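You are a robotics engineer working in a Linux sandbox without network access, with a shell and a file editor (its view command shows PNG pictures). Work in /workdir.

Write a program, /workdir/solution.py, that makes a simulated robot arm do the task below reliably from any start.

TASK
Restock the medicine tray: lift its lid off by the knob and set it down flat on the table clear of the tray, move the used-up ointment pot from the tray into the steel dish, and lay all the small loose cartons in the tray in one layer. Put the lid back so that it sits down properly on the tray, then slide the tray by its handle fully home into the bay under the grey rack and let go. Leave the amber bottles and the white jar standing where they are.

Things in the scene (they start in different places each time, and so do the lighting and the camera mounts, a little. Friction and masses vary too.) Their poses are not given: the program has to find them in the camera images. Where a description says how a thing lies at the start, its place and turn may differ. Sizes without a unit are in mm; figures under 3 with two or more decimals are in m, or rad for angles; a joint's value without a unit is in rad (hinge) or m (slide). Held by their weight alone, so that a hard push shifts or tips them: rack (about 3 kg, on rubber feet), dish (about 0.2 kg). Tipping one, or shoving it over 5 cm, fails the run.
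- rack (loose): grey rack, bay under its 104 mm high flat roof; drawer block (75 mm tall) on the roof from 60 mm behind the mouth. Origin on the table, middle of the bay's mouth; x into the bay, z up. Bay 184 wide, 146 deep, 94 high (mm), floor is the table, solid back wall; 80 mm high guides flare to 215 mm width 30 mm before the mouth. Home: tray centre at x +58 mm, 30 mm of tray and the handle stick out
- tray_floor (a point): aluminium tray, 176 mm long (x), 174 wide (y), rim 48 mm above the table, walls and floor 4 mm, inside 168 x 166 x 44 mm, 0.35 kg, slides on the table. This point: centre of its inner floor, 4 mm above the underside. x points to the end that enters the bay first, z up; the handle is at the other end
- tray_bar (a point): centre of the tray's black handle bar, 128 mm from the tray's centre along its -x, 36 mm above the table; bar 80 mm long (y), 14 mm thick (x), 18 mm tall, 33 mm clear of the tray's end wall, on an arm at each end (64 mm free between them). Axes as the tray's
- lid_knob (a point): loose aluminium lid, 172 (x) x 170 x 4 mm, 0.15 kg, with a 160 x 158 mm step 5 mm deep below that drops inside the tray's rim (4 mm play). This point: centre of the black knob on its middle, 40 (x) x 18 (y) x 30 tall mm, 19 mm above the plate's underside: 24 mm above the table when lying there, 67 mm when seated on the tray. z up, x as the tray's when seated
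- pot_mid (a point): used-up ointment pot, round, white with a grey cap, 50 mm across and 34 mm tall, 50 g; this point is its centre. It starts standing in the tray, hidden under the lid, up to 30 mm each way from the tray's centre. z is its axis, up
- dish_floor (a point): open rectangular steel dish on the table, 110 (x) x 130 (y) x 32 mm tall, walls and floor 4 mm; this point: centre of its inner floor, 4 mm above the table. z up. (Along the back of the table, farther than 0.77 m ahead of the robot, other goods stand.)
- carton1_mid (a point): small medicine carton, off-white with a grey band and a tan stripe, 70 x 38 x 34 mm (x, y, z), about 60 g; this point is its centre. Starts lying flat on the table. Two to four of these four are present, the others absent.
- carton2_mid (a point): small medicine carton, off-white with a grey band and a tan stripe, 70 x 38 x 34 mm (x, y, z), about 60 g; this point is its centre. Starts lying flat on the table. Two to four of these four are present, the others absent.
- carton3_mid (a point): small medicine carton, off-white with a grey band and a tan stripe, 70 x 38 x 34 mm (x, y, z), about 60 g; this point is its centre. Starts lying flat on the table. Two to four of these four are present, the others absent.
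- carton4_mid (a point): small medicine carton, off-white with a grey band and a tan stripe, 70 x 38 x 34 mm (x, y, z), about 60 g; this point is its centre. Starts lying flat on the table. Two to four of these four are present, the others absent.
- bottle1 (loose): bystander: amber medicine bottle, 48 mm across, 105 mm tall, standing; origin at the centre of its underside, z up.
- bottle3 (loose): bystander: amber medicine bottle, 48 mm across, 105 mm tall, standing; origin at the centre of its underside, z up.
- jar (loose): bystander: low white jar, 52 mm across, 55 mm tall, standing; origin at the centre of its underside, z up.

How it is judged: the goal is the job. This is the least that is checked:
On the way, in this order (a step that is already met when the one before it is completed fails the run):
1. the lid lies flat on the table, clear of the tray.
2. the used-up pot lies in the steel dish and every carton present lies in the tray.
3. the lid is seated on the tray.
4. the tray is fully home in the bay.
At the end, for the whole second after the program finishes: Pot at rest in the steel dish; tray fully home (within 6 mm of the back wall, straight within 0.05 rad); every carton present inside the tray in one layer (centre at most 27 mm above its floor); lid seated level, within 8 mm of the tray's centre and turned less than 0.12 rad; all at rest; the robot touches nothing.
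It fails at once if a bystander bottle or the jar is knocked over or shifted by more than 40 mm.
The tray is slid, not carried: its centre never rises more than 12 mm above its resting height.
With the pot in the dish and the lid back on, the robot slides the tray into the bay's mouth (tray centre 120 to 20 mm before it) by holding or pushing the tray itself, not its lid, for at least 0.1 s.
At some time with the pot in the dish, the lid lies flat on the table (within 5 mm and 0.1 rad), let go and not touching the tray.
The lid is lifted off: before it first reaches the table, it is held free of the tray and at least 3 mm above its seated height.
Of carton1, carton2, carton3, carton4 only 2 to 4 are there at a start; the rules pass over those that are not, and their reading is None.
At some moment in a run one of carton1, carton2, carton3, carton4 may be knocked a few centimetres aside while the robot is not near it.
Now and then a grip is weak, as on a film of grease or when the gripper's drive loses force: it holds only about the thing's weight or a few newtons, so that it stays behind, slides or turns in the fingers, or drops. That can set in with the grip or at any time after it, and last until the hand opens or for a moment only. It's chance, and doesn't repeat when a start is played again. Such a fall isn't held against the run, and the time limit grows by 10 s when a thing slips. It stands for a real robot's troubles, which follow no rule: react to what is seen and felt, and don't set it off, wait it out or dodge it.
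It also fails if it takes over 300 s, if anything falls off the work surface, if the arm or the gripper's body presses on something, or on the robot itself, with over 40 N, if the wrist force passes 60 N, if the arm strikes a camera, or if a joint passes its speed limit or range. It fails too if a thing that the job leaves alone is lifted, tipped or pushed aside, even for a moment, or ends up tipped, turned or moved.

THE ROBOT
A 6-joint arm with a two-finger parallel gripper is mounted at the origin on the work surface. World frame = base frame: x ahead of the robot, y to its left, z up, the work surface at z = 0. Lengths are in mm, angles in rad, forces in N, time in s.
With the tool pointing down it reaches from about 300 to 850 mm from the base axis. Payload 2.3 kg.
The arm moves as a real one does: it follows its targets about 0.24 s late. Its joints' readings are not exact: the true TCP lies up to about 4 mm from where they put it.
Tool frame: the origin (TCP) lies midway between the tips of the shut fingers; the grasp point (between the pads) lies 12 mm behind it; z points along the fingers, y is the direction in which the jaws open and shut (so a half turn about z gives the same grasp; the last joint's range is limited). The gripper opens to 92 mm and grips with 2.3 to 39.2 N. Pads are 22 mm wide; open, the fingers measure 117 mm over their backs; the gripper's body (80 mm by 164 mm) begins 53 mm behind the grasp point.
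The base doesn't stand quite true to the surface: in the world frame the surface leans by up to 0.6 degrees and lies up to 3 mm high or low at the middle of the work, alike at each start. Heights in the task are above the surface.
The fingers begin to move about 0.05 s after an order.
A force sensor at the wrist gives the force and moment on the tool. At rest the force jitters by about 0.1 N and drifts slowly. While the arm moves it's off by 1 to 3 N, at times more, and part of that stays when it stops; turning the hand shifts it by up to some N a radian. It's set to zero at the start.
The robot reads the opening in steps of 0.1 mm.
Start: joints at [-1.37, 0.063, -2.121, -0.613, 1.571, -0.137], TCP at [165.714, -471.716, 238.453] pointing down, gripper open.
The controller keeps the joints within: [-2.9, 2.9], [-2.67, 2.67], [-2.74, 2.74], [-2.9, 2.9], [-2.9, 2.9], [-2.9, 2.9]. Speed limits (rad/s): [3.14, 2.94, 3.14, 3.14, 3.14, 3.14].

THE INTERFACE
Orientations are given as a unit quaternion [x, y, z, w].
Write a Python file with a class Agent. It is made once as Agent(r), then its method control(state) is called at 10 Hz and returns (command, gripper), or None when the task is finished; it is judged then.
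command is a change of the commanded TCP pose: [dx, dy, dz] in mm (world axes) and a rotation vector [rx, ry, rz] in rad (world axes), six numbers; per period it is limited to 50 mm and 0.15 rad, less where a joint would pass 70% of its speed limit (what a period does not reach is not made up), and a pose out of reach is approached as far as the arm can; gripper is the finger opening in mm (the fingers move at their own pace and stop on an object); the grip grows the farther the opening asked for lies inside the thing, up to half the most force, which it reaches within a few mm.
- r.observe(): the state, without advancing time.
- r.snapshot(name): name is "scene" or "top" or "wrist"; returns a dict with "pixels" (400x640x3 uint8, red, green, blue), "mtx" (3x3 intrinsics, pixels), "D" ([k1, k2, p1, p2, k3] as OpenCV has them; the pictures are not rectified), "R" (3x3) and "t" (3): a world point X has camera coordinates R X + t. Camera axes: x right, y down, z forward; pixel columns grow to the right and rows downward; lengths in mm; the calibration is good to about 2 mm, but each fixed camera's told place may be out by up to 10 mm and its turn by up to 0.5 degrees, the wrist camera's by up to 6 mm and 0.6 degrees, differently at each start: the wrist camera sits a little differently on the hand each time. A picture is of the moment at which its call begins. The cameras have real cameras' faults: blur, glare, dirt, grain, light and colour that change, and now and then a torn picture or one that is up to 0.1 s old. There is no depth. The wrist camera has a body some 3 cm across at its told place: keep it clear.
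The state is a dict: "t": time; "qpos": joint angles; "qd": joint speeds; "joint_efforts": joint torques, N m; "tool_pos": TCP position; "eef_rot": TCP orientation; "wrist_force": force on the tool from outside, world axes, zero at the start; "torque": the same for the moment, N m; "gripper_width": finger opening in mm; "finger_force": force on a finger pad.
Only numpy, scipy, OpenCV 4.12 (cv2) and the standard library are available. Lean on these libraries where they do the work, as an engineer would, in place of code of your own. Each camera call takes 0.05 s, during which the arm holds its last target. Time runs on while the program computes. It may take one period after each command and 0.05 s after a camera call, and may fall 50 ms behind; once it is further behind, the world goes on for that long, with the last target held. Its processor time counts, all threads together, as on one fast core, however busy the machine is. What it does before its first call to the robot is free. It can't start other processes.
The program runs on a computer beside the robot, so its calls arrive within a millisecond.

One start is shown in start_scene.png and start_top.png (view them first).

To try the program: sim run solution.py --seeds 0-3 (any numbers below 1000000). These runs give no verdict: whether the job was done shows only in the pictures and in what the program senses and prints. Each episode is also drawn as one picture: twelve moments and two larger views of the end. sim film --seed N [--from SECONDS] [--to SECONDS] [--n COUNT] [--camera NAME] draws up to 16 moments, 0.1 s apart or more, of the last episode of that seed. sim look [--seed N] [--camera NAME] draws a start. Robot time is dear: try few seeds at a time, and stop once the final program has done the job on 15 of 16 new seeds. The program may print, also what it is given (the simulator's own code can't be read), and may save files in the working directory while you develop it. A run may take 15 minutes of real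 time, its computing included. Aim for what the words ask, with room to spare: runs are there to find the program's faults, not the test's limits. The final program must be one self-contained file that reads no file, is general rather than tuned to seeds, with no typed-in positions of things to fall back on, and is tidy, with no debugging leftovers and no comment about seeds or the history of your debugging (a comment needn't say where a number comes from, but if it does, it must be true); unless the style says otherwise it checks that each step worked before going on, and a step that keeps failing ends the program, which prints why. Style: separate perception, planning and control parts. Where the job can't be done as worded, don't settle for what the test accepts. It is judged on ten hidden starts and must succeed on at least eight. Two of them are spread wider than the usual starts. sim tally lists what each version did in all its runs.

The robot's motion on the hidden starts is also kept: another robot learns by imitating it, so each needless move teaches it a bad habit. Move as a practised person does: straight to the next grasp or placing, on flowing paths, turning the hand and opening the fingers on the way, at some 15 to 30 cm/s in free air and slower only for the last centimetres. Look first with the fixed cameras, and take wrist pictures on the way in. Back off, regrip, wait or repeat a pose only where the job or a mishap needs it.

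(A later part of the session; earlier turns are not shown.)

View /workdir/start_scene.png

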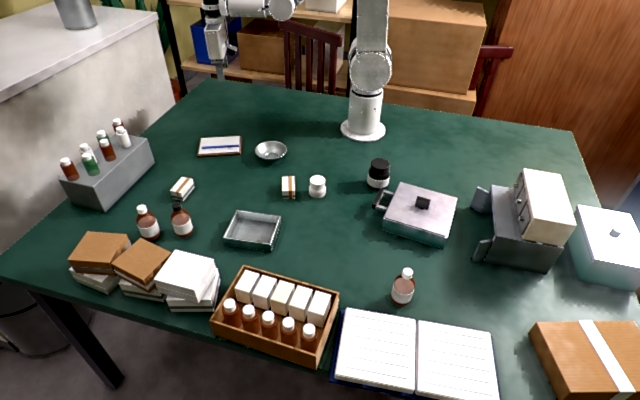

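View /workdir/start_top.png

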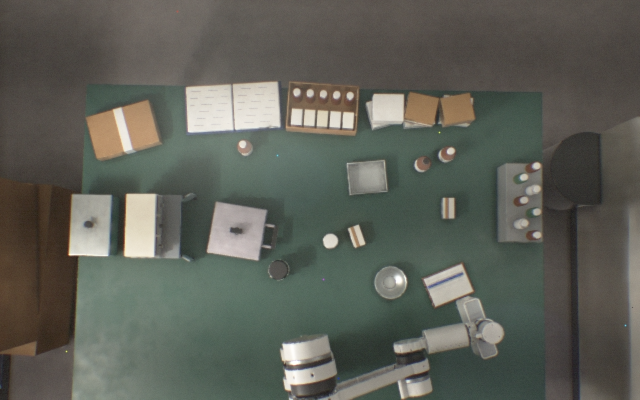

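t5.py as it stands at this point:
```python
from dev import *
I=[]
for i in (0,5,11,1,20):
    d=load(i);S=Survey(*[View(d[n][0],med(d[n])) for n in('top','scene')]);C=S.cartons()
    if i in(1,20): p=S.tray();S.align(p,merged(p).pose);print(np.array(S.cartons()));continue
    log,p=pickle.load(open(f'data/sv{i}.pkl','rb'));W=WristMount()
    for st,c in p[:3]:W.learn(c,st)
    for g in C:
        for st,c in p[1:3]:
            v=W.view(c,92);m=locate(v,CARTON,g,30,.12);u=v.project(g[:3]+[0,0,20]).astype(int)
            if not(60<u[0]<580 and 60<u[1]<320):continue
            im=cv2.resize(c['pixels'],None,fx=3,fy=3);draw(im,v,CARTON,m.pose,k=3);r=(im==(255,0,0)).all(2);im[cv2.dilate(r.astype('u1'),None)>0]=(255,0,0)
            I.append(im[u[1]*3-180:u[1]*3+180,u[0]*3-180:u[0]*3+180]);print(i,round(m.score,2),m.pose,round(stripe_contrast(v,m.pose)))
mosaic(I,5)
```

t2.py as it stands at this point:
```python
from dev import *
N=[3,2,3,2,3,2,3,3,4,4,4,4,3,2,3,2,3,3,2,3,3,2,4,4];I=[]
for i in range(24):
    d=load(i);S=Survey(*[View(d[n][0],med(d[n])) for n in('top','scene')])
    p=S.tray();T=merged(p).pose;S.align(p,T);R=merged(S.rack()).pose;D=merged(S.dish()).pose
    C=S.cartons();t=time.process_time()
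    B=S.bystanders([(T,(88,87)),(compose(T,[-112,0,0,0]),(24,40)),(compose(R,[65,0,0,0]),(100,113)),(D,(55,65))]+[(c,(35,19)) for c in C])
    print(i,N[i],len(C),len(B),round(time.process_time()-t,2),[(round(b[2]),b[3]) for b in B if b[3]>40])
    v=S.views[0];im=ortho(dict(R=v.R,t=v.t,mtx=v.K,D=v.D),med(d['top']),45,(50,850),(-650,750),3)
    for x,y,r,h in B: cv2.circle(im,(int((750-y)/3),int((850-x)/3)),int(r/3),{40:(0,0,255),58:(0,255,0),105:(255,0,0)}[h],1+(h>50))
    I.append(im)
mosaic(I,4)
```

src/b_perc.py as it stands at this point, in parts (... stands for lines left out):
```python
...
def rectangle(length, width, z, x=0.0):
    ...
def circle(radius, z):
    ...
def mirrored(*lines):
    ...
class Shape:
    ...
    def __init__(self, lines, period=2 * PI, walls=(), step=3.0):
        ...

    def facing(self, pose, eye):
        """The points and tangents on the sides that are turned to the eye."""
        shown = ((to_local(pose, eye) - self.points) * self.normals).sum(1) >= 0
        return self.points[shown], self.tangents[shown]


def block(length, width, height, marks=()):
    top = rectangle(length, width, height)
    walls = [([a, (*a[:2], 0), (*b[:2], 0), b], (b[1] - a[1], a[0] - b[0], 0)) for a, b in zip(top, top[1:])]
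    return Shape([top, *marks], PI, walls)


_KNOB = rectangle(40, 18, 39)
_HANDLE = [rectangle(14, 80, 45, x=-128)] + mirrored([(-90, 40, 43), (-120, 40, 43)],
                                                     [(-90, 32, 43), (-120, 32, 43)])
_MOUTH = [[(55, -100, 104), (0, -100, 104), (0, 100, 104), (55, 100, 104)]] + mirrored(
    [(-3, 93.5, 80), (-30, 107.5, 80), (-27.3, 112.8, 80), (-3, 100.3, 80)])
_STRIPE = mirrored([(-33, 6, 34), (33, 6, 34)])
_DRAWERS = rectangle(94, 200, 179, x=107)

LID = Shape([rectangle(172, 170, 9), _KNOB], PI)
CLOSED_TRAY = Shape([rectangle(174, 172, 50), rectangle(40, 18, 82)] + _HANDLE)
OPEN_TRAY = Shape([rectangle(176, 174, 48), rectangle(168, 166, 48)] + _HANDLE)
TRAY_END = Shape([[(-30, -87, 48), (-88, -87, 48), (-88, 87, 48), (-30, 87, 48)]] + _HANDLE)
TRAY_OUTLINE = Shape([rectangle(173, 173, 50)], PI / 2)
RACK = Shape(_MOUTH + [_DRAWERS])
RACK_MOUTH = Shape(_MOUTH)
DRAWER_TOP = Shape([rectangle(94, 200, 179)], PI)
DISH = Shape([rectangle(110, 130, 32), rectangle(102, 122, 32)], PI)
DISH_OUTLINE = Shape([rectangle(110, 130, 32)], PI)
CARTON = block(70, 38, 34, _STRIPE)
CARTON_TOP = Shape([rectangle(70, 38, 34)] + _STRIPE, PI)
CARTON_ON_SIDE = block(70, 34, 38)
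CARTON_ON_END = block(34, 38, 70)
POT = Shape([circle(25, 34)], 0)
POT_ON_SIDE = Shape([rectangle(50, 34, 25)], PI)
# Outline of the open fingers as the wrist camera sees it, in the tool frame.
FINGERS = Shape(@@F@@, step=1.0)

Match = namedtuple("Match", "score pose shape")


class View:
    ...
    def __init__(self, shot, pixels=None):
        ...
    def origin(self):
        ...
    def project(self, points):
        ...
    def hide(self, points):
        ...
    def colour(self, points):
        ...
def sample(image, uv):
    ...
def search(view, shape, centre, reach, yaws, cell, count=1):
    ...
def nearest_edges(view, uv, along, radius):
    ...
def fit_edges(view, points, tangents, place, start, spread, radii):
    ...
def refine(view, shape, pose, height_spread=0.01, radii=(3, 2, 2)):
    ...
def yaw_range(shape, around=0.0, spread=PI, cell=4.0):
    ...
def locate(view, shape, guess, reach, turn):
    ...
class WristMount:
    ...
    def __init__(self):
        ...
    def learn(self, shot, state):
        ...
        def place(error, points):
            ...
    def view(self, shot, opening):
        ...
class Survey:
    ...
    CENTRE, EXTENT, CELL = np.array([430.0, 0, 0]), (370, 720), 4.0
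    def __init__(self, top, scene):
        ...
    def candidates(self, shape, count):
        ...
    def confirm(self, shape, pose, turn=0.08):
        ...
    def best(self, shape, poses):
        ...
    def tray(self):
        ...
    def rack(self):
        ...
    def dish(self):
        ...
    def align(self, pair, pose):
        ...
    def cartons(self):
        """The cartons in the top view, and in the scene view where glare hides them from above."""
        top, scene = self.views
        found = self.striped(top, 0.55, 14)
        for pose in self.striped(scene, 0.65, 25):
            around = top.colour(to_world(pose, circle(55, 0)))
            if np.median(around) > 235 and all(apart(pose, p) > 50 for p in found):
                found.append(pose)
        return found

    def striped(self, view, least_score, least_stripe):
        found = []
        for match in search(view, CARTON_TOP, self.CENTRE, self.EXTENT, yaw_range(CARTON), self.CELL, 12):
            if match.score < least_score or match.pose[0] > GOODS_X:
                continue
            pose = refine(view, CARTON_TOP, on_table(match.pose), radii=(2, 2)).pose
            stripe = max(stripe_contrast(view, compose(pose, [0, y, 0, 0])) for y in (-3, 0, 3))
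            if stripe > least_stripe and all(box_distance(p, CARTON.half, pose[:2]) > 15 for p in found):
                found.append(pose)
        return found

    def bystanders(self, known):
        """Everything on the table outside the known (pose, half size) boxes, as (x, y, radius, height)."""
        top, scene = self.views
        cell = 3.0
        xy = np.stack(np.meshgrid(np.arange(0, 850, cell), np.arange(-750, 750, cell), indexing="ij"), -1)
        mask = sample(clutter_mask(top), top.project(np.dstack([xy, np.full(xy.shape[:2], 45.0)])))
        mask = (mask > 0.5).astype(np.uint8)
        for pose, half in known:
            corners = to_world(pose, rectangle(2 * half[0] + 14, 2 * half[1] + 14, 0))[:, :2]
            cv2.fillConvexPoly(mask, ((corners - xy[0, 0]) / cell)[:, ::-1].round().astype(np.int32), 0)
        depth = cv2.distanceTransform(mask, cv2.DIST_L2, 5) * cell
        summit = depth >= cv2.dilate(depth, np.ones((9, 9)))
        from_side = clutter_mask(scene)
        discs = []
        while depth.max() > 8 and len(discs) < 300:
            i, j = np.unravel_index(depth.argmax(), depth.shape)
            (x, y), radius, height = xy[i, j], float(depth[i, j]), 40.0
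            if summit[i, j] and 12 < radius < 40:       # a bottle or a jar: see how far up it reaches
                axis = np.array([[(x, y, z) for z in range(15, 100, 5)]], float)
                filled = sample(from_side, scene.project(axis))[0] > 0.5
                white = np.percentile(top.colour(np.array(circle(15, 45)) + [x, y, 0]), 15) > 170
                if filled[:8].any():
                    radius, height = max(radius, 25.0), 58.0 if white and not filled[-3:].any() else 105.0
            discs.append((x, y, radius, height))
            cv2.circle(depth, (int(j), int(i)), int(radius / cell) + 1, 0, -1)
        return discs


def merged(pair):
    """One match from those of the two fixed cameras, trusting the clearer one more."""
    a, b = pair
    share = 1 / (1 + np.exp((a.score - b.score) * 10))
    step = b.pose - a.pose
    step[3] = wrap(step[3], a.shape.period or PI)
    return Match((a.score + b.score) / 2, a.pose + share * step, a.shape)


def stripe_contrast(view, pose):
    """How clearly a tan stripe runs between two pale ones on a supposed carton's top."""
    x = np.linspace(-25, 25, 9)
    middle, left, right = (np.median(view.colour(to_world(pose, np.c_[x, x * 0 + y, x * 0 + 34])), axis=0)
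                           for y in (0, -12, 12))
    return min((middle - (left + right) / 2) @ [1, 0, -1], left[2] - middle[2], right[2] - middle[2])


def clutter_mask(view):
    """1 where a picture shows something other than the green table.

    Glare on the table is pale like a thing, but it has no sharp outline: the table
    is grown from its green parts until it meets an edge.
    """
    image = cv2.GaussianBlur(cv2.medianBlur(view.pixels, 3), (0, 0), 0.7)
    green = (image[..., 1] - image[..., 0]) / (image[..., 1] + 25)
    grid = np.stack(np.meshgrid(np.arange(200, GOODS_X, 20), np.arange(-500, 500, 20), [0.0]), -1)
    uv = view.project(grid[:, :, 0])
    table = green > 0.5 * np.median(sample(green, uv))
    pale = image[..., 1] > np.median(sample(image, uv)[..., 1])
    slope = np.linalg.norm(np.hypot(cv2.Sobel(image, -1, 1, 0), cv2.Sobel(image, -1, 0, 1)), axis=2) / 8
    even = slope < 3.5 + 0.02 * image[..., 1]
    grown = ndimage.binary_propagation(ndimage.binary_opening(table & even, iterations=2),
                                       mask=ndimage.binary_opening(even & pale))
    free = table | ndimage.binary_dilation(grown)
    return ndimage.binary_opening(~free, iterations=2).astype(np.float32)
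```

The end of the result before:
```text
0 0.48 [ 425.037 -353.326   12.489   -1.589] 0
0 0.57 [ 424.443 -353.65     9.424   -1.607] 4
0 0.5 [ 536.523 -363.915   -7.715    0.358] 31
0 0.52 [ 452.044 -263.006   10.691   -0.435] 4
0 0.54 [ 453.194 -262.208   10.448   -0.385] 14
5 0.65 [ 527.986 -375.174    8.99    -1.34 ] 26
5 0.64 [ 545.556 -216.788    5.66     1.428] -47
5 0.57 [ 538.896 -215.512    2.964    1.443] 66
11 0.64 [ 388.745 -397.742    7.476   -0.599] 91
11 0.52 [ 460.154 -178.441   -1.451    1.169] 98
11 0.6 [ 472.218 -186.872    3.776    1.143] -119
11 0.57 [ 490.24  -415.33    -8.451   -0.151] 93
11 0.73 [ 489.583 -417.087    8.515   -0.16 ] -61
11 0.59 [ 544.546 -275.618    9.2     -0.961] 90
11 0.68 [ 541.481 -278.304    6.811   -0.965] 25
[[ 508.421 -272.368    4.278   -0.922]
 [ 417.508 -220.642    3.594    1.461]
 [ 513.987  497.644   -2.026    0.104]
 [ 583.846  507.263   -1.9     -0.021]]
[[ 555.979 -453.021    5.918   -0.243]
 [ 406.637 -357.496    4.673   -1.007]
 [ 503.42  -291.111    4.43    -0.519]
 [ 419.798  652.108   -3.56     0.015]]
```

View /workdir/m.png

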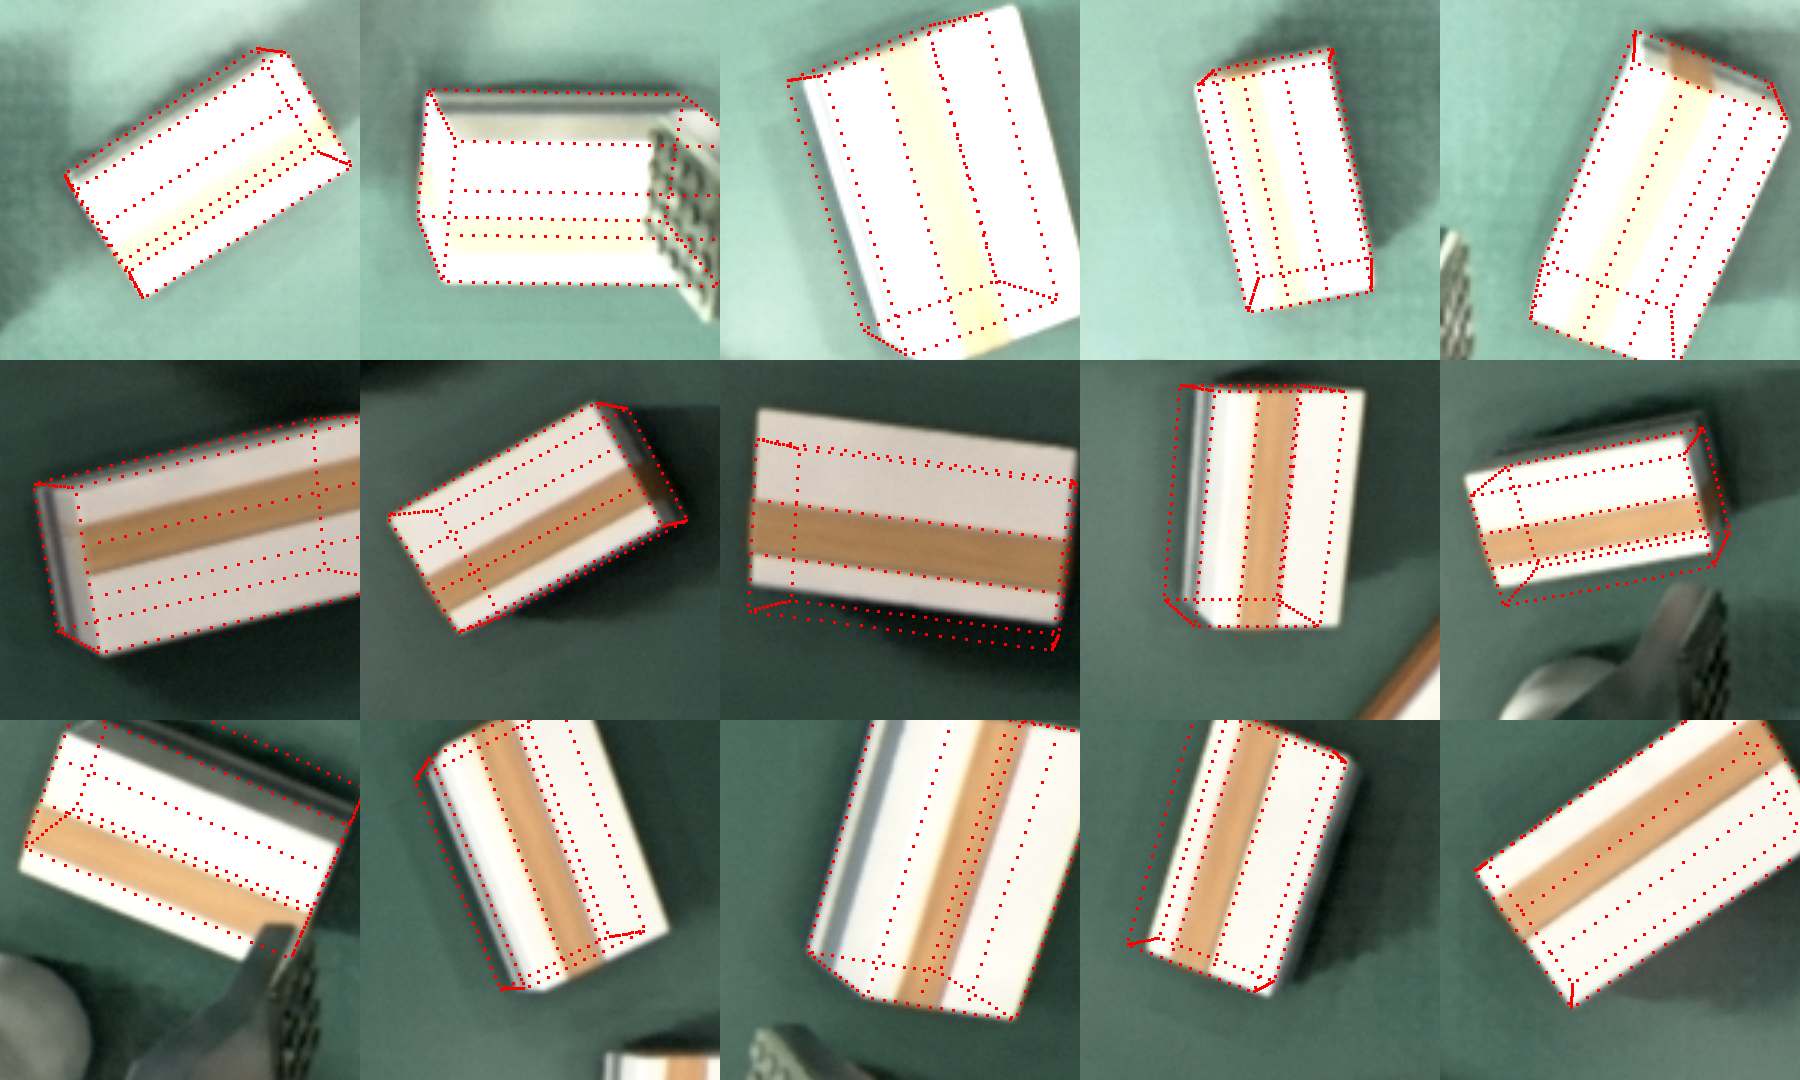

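```bash
cd /workdir; cat > ed.py <<'E'
class F:
    def __init__(s,n): import glob; s.n=glob.glob(f'src/{n}_*')[0]; s.s=open(s.n).read()
    def sub(s,a,b):
        assert s.s.count(a)==1,(s.s.count(a),a)
        s.s=s.s.replace(a,b); open(s.n,'w').write(s.s)
    def span(s,a,b,new):
        i=s.s.index(a); j=s.s.index(b,i) if b else len(s.s); s.s=s.s[:i]+new+s.s[j:]; open(s.n,'w').write(s.s)
E
python3 - <<'E'
from ed import F
f=F('b')
f.sub('_STRIPE = mirrored([(-33, 6, 34), (33, 6, 34)])','_STRIPE = [[(-33, y, 34), (33, y, 34)] for y in (0, 12.4)]')
f.sub('Shape([top, *marks], PI, walls)','Shape([top, *marks], 2 * PI if marks else PI, walls)')
f.sub('+ _STRIPE, PI)','+ _STRIPE)')
f.span('def stripe_contrast','def clutter','''def stripe_contrast(view, pose):
    """How clearly a supposed carton shows a tan stripe, beside a pale one, that ends with it."""
    x = np.linspace(-25, 25, 9)
    tan, pale = (np.median(view.colour(to_world(pose, np.c_[x, x * 0 + y, x * 0 + 34])), axis=0) for y in (6, -9))
    beyond = view.colour(to_world(pose, [(-46, -9, 34), (46, -9, 34)]))
    return min((tan - pale) @ [1, 0, -1], pale[2] - tan[2], pale[0] - beyond[:, 0].min())


''')
f.span('        while depth.max() > 8','        return discs','''        while depth.max() > 8 and len(discs) < 300:
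            i, j = np.unravel_index(depth.argmax(), depth.shape)
            centre, radius = np.r_[xy[i, j], 0], float(depth[i, j])
            cv2.circle(depth, (int(j), int(i)), int(radius / cell) + 1, 0, -1)
            height = 40.0
            if summit[i, j] and 12 < radius < 48:
                match = max((search(top, shape, centre, 15, [0], 2.0)[0] for shape in ROUND_THINGS),
                            key=lambda m: m.score)
                if match.score > 0.4:
                    centre, radius, height = match.pose[:3], match.shape.half[0] + 1, BOTTLE_HEIGHT
            axis = centre + np.outer(np.arange(5, 100, 5), [0, 0, 1])
            filled = sample(from_side, scene.project(axis)[None])[0] > 0.5
            white = np.percentile(top.colour(centre + circle(15, 45)), 15) > 170
            if height == BOTTLE_HEIGHT and white and not filled[-3:].any():
                height = JAR_HEIGHT
            if filled[:8].any() or radius > 40:         # otherwise a shadow or a stain on the lens
                discs.append((*centre[:2], radius, height))
''')
f.sub('# Outline of the open','ROUND_THINGS = [Shape([circle(25, 50)], 0), Shape([circle(31, 70)], 0)]\nBOTTLE_HEIGHT, JAR_HEIGHT = 105.0, 55.0\n# Outline of the open')
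E
sed -i 's/58:/55:/' t2.py; OMP_NUM_THREADS=1 python3 t5.py; OMP_NUM_THREADS=1 python3 t2.py
```

View /workdir/m.png

```text
0 0.56 [ 424.72  -353.351   11.761    1.551] 27
0 0.65 [ 424.398 -353.759    9.413    1.524] 33
0 0.6 [ 451.864 -262.762    9.976   -0.435] 27
0 0.62 [ 453.017 -262.294   10.226   -0.39 ] 26
0 0.59 [ 536.809 -363.366    9.56     0.358] 30
5 0.82 [ 545.496 -216.657    5.328    1.434] 72
5 0.91 [ 545.112 -216.219    3.256    1.442] 61
11 0.82 [ 385.306 -402.533    7.149   -0.594] 89
[[ 418.877 -220.848    3.594    1.475]]
[[ 404.916 -358.806    4.706   -1.021]]
0 3 3 82 0.12 [(32, 105.0), (26, 105.0), (32, 105.0), (26, 105.0), (32, 105.0), (32, 105.0), (26, 55.0)]
1 2 1 89 0.15 [(32, 105.0), (26, 105.0), (32, 105.0), (26, 105.0), (26, 55.0)]
2 3 3 98 0.16 [(26, 105.0), (26, 55.0), (26, 105.0), (26, 105.0)]
3 2 2 82 0.11 [(26, 105.0), (32, 105.0), (32, 105.0), (26, 105.0), (26, 55.0)]
4 3 3 84 0.14 [(32, 105.0), (26, 105.0), (32, 105.0), (26, 105.0), (26, 105.0), (26, 105.0), (26, 55.0)]
5 2 2 89 0.2 [(26, 105.0), (32, 105.0), (32, 105.0), (26, 105.0), (26, 55.0), (26, 105.0)]
6 3 3 84 0.2 [(26, 105.0), (26, 105.0), (26, 55.0), (26, 105.0)]
7 3 2 97 0.2 [(26, 105.0), (32, 105.0), (32, 105.0), (26, 105.0), (32, 105.0), (32, 105.0), (26, 55.0)]
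8 4 4 81 0.16 [(32, 105.0), (26, 105.0), (26, 105.0), (26, 105.0), (26, 55.0)]
9 4 4 95 0.18 [(32, 105.0), (26, 105.0), (26, 105.0), (26, 55.0), (26, 105.0)]
10 4 4 82 0.16 [(26, 105.0), (26, 105.0), (26, 105.0), (26, 55.0), (26, 105.0)]
11 4 2 79 0.17 [(32, 105.0), (26, 55.0), (26, 105.0), (26, 105.0), (26, 55.0), (26, 105.0), (26, 105.0), (26, 105.0)]
12 3 2 82 0.18 [(26, 105.0), (32, 105.0), (32, 105.0), (26, 55.0), (32, 105.0), (32, 105.0), (26, 105.0), (26, 55.0)]
13 2 2 97 0.18 [(32, 105.0), (26, 105.0), (26, 105.0), (26, 105.0), (26, 55.0)]
14 3 3 97 0.16 [(32, 105.0), (32, 105.0), (26, 105.0), (26, 55.0), (26, 105.0), (26, 105.0), (26, 55.0), (26, 55.0)]
15 2 2 86 0.12 [(26, 105.0), (32, 105.0), (32, 105.0), (26, 105.0), (26, 55.0), (32, 105.0), (26, 105.0)]
16 3 3 89 0.13 [(26, 105.0), (26, 105.0), (26, 105.0), (26, 55.0), (26, 105.0)]
17 3 3 76 0.11 [(32, 105.0), (32, 105.0), (26, 105.0), (32, 105.0), (26, 105.0), (26, 55.0)]
18 2 2 93 0.14 [(26, 105.0), (32, 105.0), (32, 105.0), (26, 105.0), (26, 55.0), (26, 105.0), (26, 105.0)]
19 3 3 74 0.16 [(32, 105.0), (32, 105.0), (26, 105.0), (26, 105.0), (26, 55.0), (26, 105.0), (26, 105.0)]
20 3 1 92 0.12 [(32, 105.0), (26, 105.0), (26, 105.0), (26, 55.0), (26, 105.0), (26, 55.0), (26, 105.0)]
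21 2 1 98 0.14 [(32, 105.0), (32, 105.0), (26, 105.0), (26, 55.0), (32, 105.0), (26, 105.0), (26, 55.0), (26, 55.0)]
22 4 3 88 0.13 [(26, 105.0), (26, 105.0), (32, 105.0), (26, 105.0), (26, 55.0), (26, 105.0), (32, 105.0), (26, 55.0)]
23 4 3 86 0.14 [(26, 105.0), (26, 105.0), (32, 105.0), (26, 55.0), (26, 105.0), (32, 105.0), (26, 105.0), (26, 105.0)]
```

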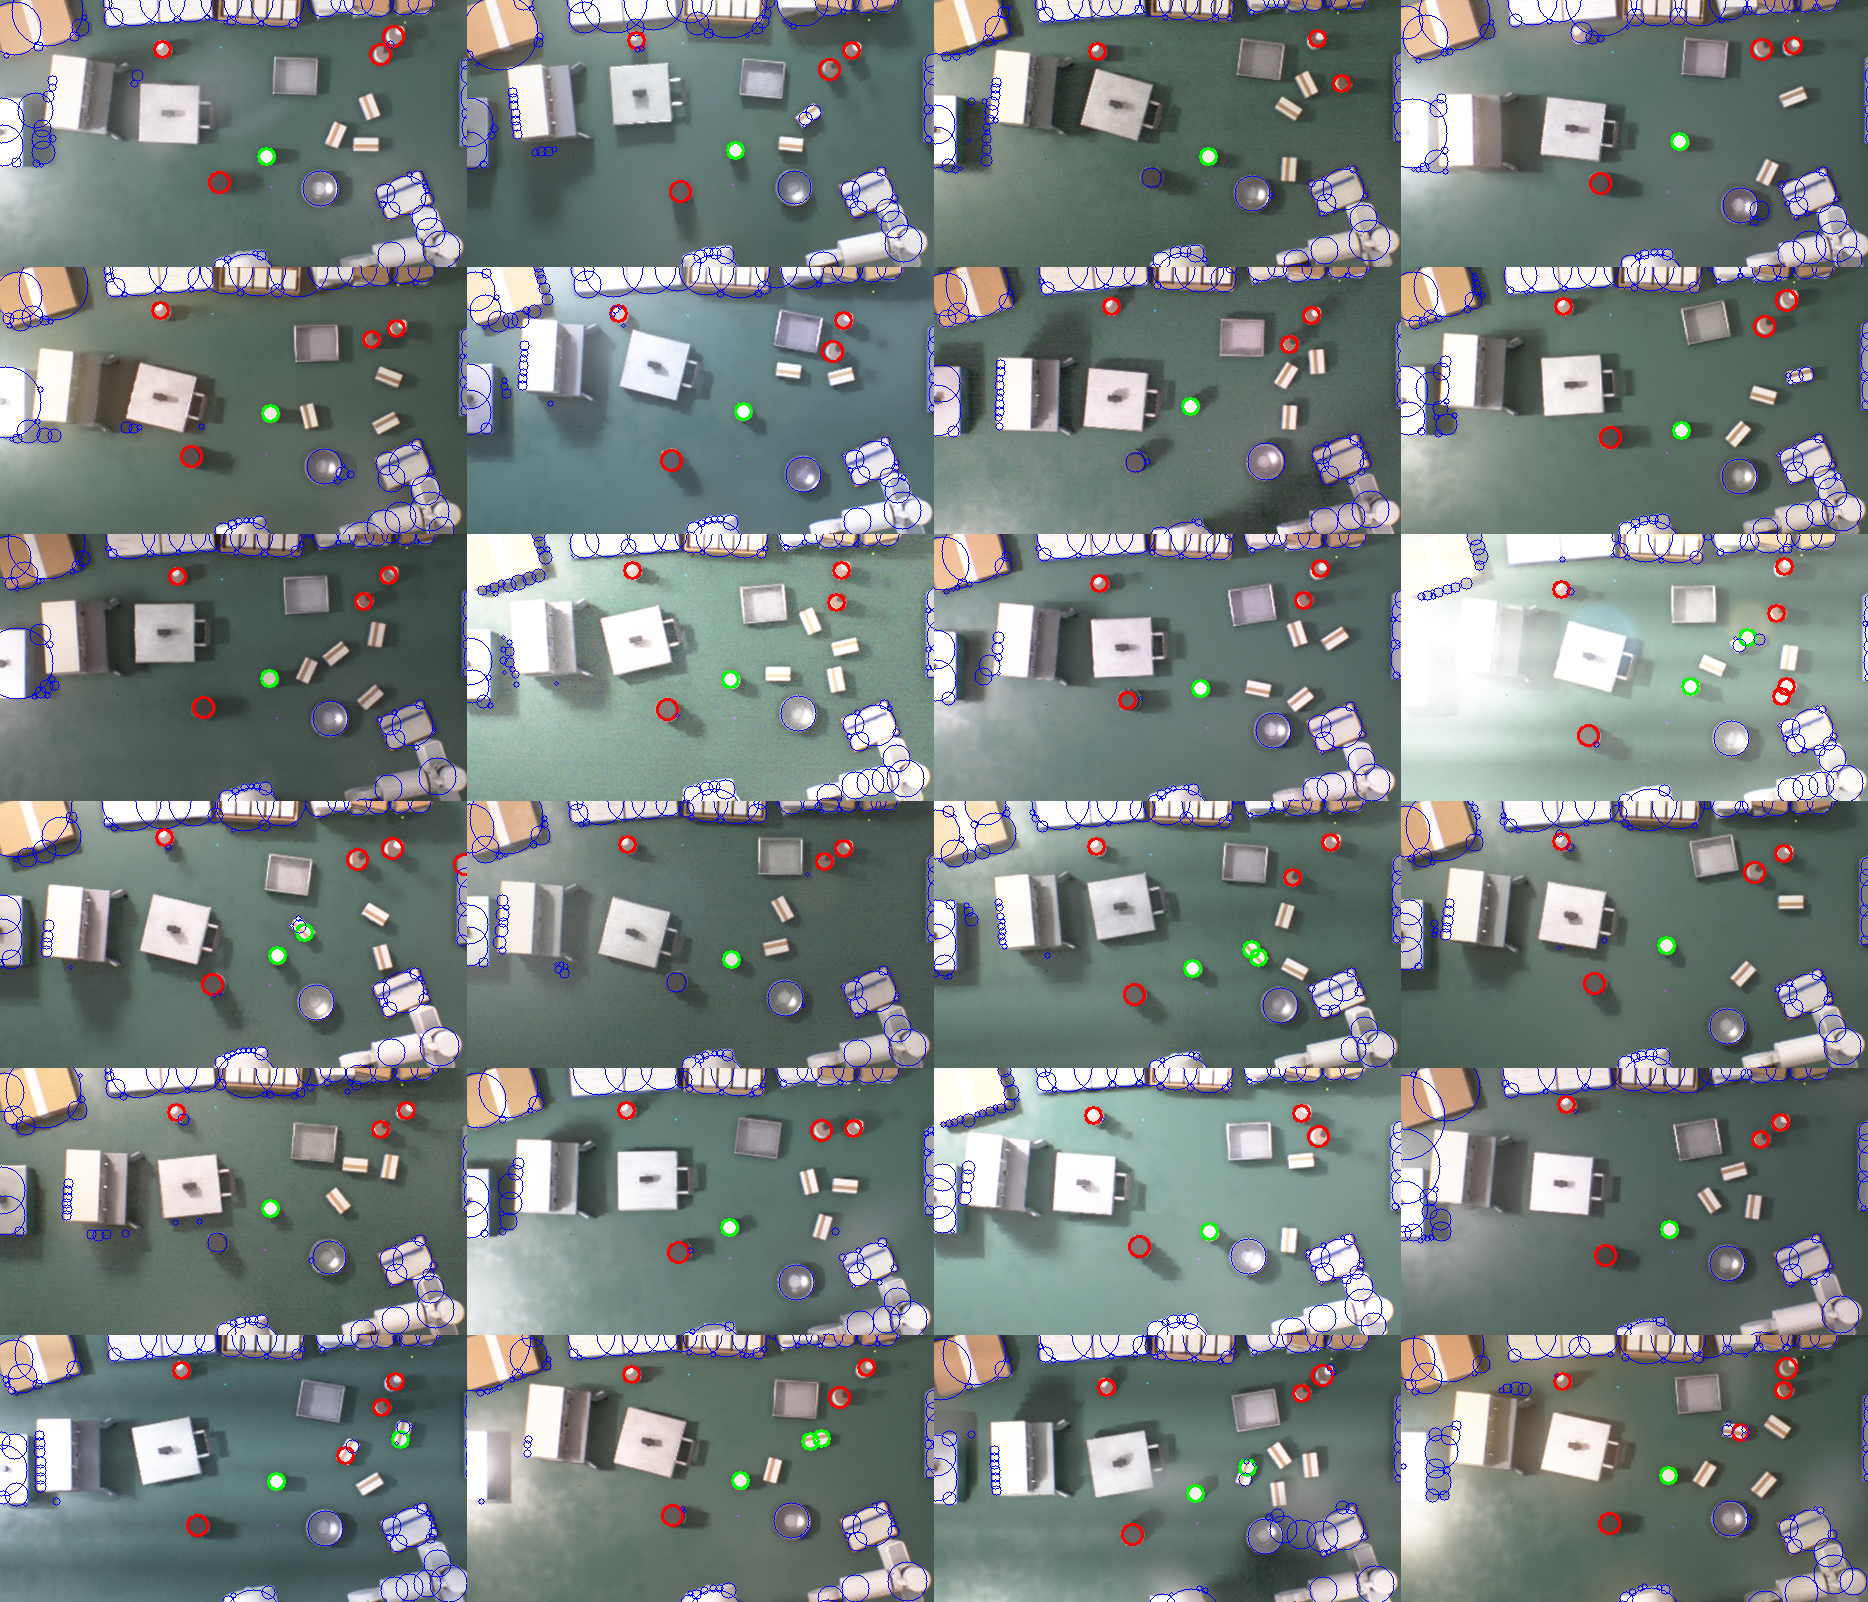

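```bash
cd /workdir; python3 - <<'E'
from ed import F
f=F('b')
f.span('_STRIPE =','_DRAWERS =','')
f.sub('def block(length, width, height, marks=()):','def block(length, width, height):')
f.sub('Shape([top, *marks], 2 * PI if marks else PI, walls)','Shape([top], PI, walls)')
f.span('CARTON = ','CARTON_ON_SIDE','CARTON = block(70, 38, 34)\n')
f.s=f.s.replace('CARTON_TOP','CARTON')
f.span('ROUND_THINGS =','BOTTLE_HEIGHT,','')
f.span('def stripe_contrast','def clutter','''def stripe_contrast(view, pose):
    """How clearly a supposed carton's top is pale, with a tan stripe along it."""
    grid = np.stack(np.meshgrid(np.linspace(-25, 25, 9), np.arange(-12, 13, 2), [34]), -1)[:, :, 0]
    colours = sample(view.pixels, view.project(to_world(pose, grid)))
    blue = np.median(colours[..., 2], axis=1)
    tan, pale = colours[2 + blue[2:-2].argmin()], colours[blue.argmax()]
    beyond = view.colour(to_world(pose, [(-46, 0, 34), (46, 0, 34)]))[:, 0].min()
    return np.percentile([(tan - pale) @ [1, 0, -1], (pale - tan)[:, 2], tan[:, 0] - beyond], 25, axis=1).min()


''')
f.span('            height = 40.0\n','        return discs','''            axis = centre + np.outer(np.arange(5, 100, 5), [0, 0, 1])
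            filled = sample(from_side, scene.project(axis)[None])[0] > 0.5
            if summit[i, j] and 13 < radius < 48 and filled[:10].mean() > 0.55:
                white = np.percentile(top.colour(centre + circle(15, 45)), 15) > 170
                height = JAR_HEIGHT if white and not filled[-3:].any() else BOTTLE_HEIGHT
                discs.append((*centre[:2], max(radius - 2, 25.0), height))
            elif filled[:8].any() or radius > 40:       # otherwise a shadow or a stain on the lens
                discs.append((*centre[:2], radius, LOW_HEIGHT))
''')
f.sub('BOTTLE_HEIGHT, JAR_HEIGHT = 105.0, 55.0','BOTTLE_HEIGHT, JAR_HEIGHT, LOW_HEIGHT = 105.0, 55.0, 40.0')
f.sub('max(stripe_contrast(view, compose(pose, [0, y, 0, 0])) for y in (-3, 0, 3))','stripe_contrast(view, pose)')
f.sub('top, 0.55, 14','top, 0.5, 12')
E
sed -i 's/round(time.process_time()-t,2),.*$/[(round(m.score,2),round(stripe_contrast(S.views[0],refine(S.views[0],CARTON,m.pose,radii=(2,2)).pose))) for m in search(S.views[0],CARTON,S.CENTRE,S.EXTENT,yaw_range(CARTON),4,12) if m.pose[0]<770])/' t2.py; OMP_NUM_THREADS=1 python3 t5.py; OMP_NUM_THREADS=1 python3 t2.py
```

View /workdir/m.png

```text
0 0.68 [ 424.851 -353.335   12.113   -1.59 ] 26
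0 0.67 [ 424.238 -353.653    9.021   -1.599] 25
0 0.67 [ 452.042 -263.002   10.682   -0.435] 26
0 0.68 [ 453.133 -262.233   10.38    -0.385] 24
0 0.71 [ 536.843 -363.368    9.776    0.361] 29
5 0.79 [ 545.537 -216.782    5.65     1.429] 70
5 0.89 [ 545.16  -216.256    3.444    1.441] 60
5 0.77 [ 528.05  -375.122    9.036   -1.341] 61
11 0.81 [ 385.54  -402.273    7.367   -0.595] 88
11 0.72 [ 466.419 -184.095    4.414    1.169] 98
11 0.95 [ 467.077 -184.754    4.71     1.152] 101
11 0.75 [ 540.759 -277.901    5.579   -0.962] 88
11 0.99 [ 541.506 -278.289    6.764   -0.963] 88
11 0.8 [ 488.973 -416.223    8.019   -0.155] 88
11 0.87 [ 489.571 -417.068    8.207   -0.16 ] 90
[[ 418.786 -221.927    3.594   -1.612]
 [ 506.849 -274.661    4.3     -0.919]]
[[ 405.693 -360.382    4.694   -1.066]
 [ 503.523 -294.289    4.452   -0.59 ]
 [ 555.016 -458.336    5.907   -0.186]]
0 3 3 83 [(0.92, 70), (0.86, 69), (0.81, 67), (0.71, -25), (0.69, -17), (0.68, -1), (0.65, -32), (0.65, -27), (0.65, -1), (0.64, -4), (0.63, 0), (0.63, -27)]
1 2 2 88 [(0.85, 65), (0.85, 70), (0.72, 1), (0.71, 1), (0.71, -1), (0.71, 1), (0.66, -5), (0.66, 2), (0.65, -25), (0.65, -26), (0.65, 0), (0.64, -96)]
2 3 3 99 [(0.84, 42), (0.84, 45), (0.79, 50), (0.75, 2), (0.66, -40), (0.65, -17), (0.64, 0), (0.61, -8), (0.6, 0), (0.6, 0), (0.56, -35)]
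3 2 2 82 [(0.82, 55), (0.82, 48), (0.77, 3), (0.73, -8), (0.7, -1), (0.7, -23), (0.68, -1), (0.67, -3), (0.65, -31), (0.63, -2), (0.63, -15), (0.62, -1)]
4 3 3 84 [(0.81, 33), (0.8, 39), (0.77, 46), (0.76, 2), (0.74, 1), (0.66, -128), (0.66, -25), (0.64, -1), (0.64, -46), (0.63, -40), (0.63, 0), (0.63, -3)]
5 2 2 90 [(0.86, 59), (0.84, 56), (0.75, 0), (0.69, 0), (0.66, -59), (0.66, 0), (0.66, -14), (0.65, -9), (0.65, 1), (0.65, -6), (0.63, 0), (0.62, -12)]
6 3 3 85 [(0.85, 59), (0.84, 57), (0.81, 62), (0.67, 4), (0.66, -44), (0.63, -31), (0.63, 1), (0.63, 1), (0.63, -2), (0.61, -1), (0.61, -2), (0.61, -1)]
7 3 3 93 [(0.84, 58), (0.82, 51), (0.8, 53), (0.73, 3), (0.71, 1), (0.69, -1), (0.68, -28), (0.65, 0), (0.65, -27), (0.65, -33), (0.64, 0), (0.63, -1)]
8 4 4 83 [(0.83, 40), (0.82, 40), (0.82, 36), (0.8, 39), (0.73, -8), (0.69, -1), (0.65, -34), (0.65, -26), (0.65, -5), (0.63, 1), (0.63, -14), (0.63, 1)]
9 4 4 95 [(0.9, 51), (0.86, 58), (0.83, 60), (0.82, 51), (0.71, 0), (0.65, -19), (0.64, -14), (0.63, -9), (0.63, -2), (0.61, -1), (0.61, 0), (0.59, -2)]
10 4 4 83 [(0.84, 65), (0.83, 63), (0.79, 60), (0.78, 62), (0.76, 4), (0.75, -8), (0.72, -2), (0.65, -40), (0.65, 3), (0.64, -48), (0.63, -25), (0.63, -4)]
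11 4 4 76 [(0.86, 42), (0.85, 35), (0.85, 42), (0.83, 42), (0.73, 0), (0.72, -13), (0.68, 1), (0.65, -27), (0.63, -29), (0.63, 0), (0.62, 0), (0.58, -1)]
12 3 3 80 [(0.85, 75), (0.84, 71), (0.79, 66), (0.74, 3), (0.67, 2), (0.65, 1), (0.65, -45), (0.64, -2), (0.64, -2), (0.64, -4), (0.63, -1), (0.63, -28)]
13 2 2 98 [(0.86, 45), (0.79, 48), (0.75, 4), (0.7, -1), (0.64, -40), (0.63, -43), (0.6, -1), (0.6, 0), (0.59, -39), (0.59, 3), (0.58, -2), (0.58, 0)]
14 3 3 98 [(0.81, 62), (0.81, 55), (0.78, 46), (0.75, 3), (0.68, 2), (0.65, -2), (0.65, -35), (0.64, -45), (0.62, -1), (0.62, -111), (0.61, -3), (0.61, -50)]
15 2 2 88 [(0.91, 58), (0.83, 43), (0.76, 1), (0.7, 2), (0.7, -1), (0.67, 8), (0.66, -44), (0.65, 1), (0.65, -1), (0.64, -2), (0.64, -1), (0.64, -10)]
16 3 3 90 [(0.86, 70), (0.83, 61), (0.8, 68), (0.75, 3), (0.66, -9), (0.65, -43), (0.62, 0), (0.62, -6), (0.62, 6), (0.61, -2), (0.61, -45), (0.6, 1)]
17 3 3 76 [(0.84, 58), (0.8, 61), (0.77, 53), (0.73, -1), (0.71, -7), (0.65, -31), (0.65, -37), (0.63, 1), (0.63, -27), (0.63, -9), (0.62, 7), (0.6, 0)]
18 2 2 94 [(0.87, 51), (0.86, 52), (0.73, 0), (0.72, 1), (0.68, -1), (0.68, -16), (0.67, -11), (0.66, 2), (0.66, -2), (0.65, 0), (0.64, 0), (0.64, -5)]
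19 3 3 77 [(0.84, 47), (0.8, 45), (0.8, 40), (0.75, 3), (0.71, 0), (0.71, -23), (0.69, -3), (0.67, -22), (0.65, 4), (0.65, -29), (0.64, 0), (0.64, 1)]
20 3 3 87 [(0.83, 59), (0.8, 58), (0.78, 51), (0.73, 0), (0.68, 1), (0.66, -39), (0.65, -76), (0.65, -33), (0.64, -7), (0.63, -1), (0.63, -5)]
21 2 2 99 [(0.86, 63), (0.81, 65), (0.73, -94), (0.72, 4), (0.7, -7), (0.69, -1), (0.68, -1), (0.67, 0), (0.65, 0), (0.65, -12), (0.64, -26), (0.62, -136)]
22 4 4 86 [(0.84, 67), (0.83, 70), (0.82, 62), (0.79, 50), (0.7, -13), (0.69, -29), (0.68, -36), (0.67, 5), (0.66, 2), (0.66, 1), (0.64, -2), (0.62, -26)]
23 4 4 81 [(0.86, 51), (0.86, 57), (0.85, 48), (0.81, 49), (0.72, -1), (0.67, -2), (0.66, -35), (0.66, -38), (0.65, -3), (0.65, 0), (0.64, 2)]
```

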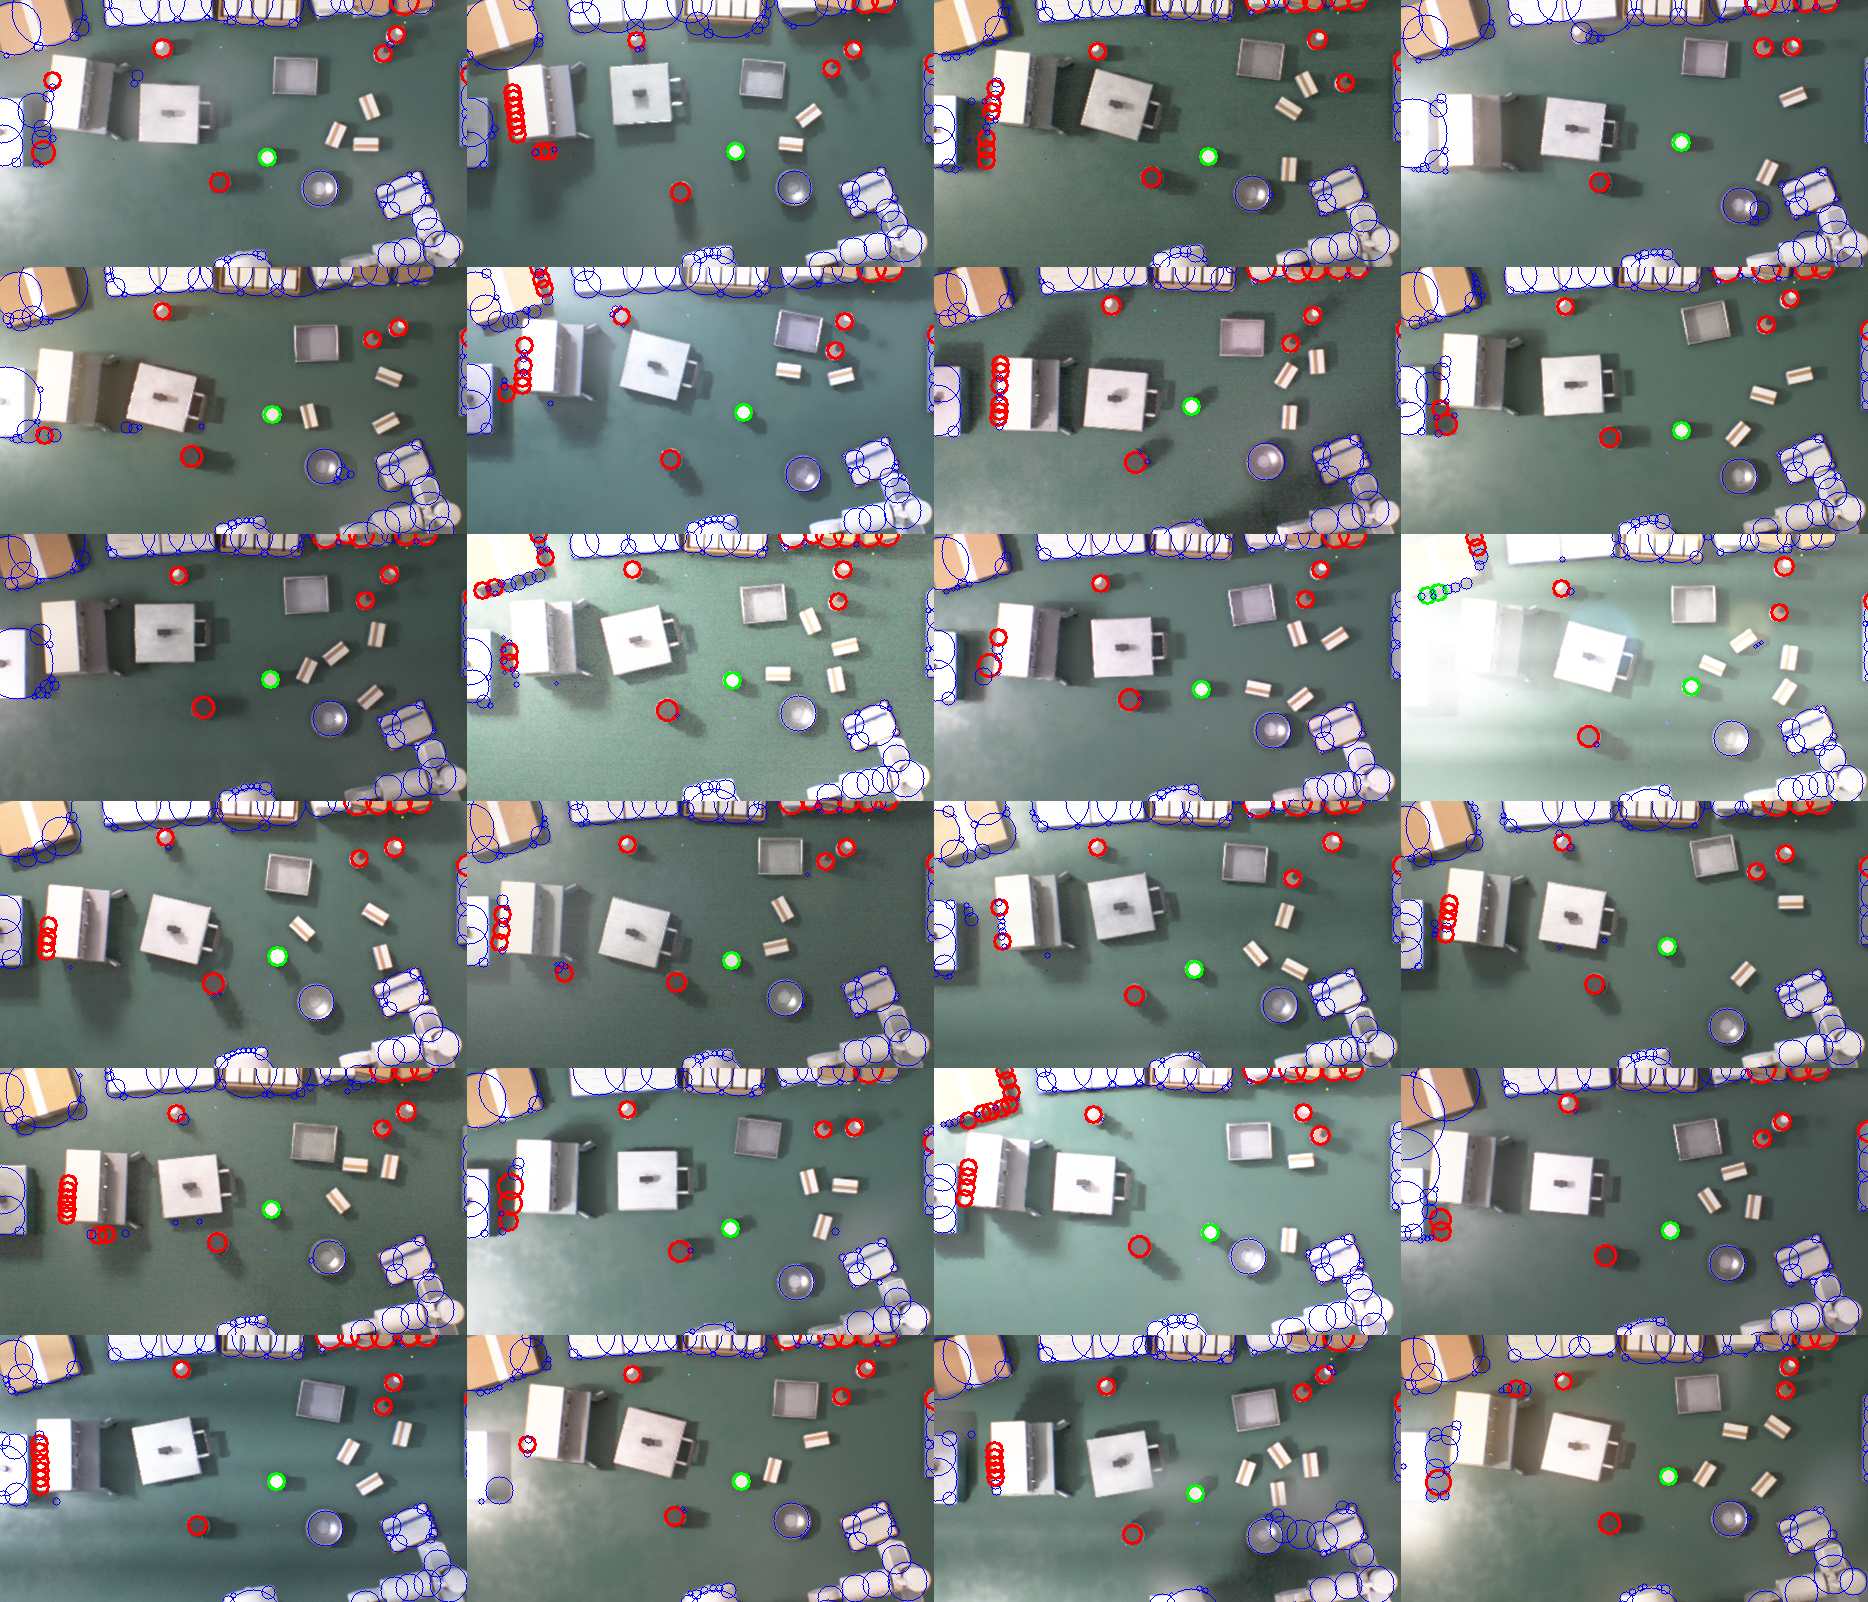

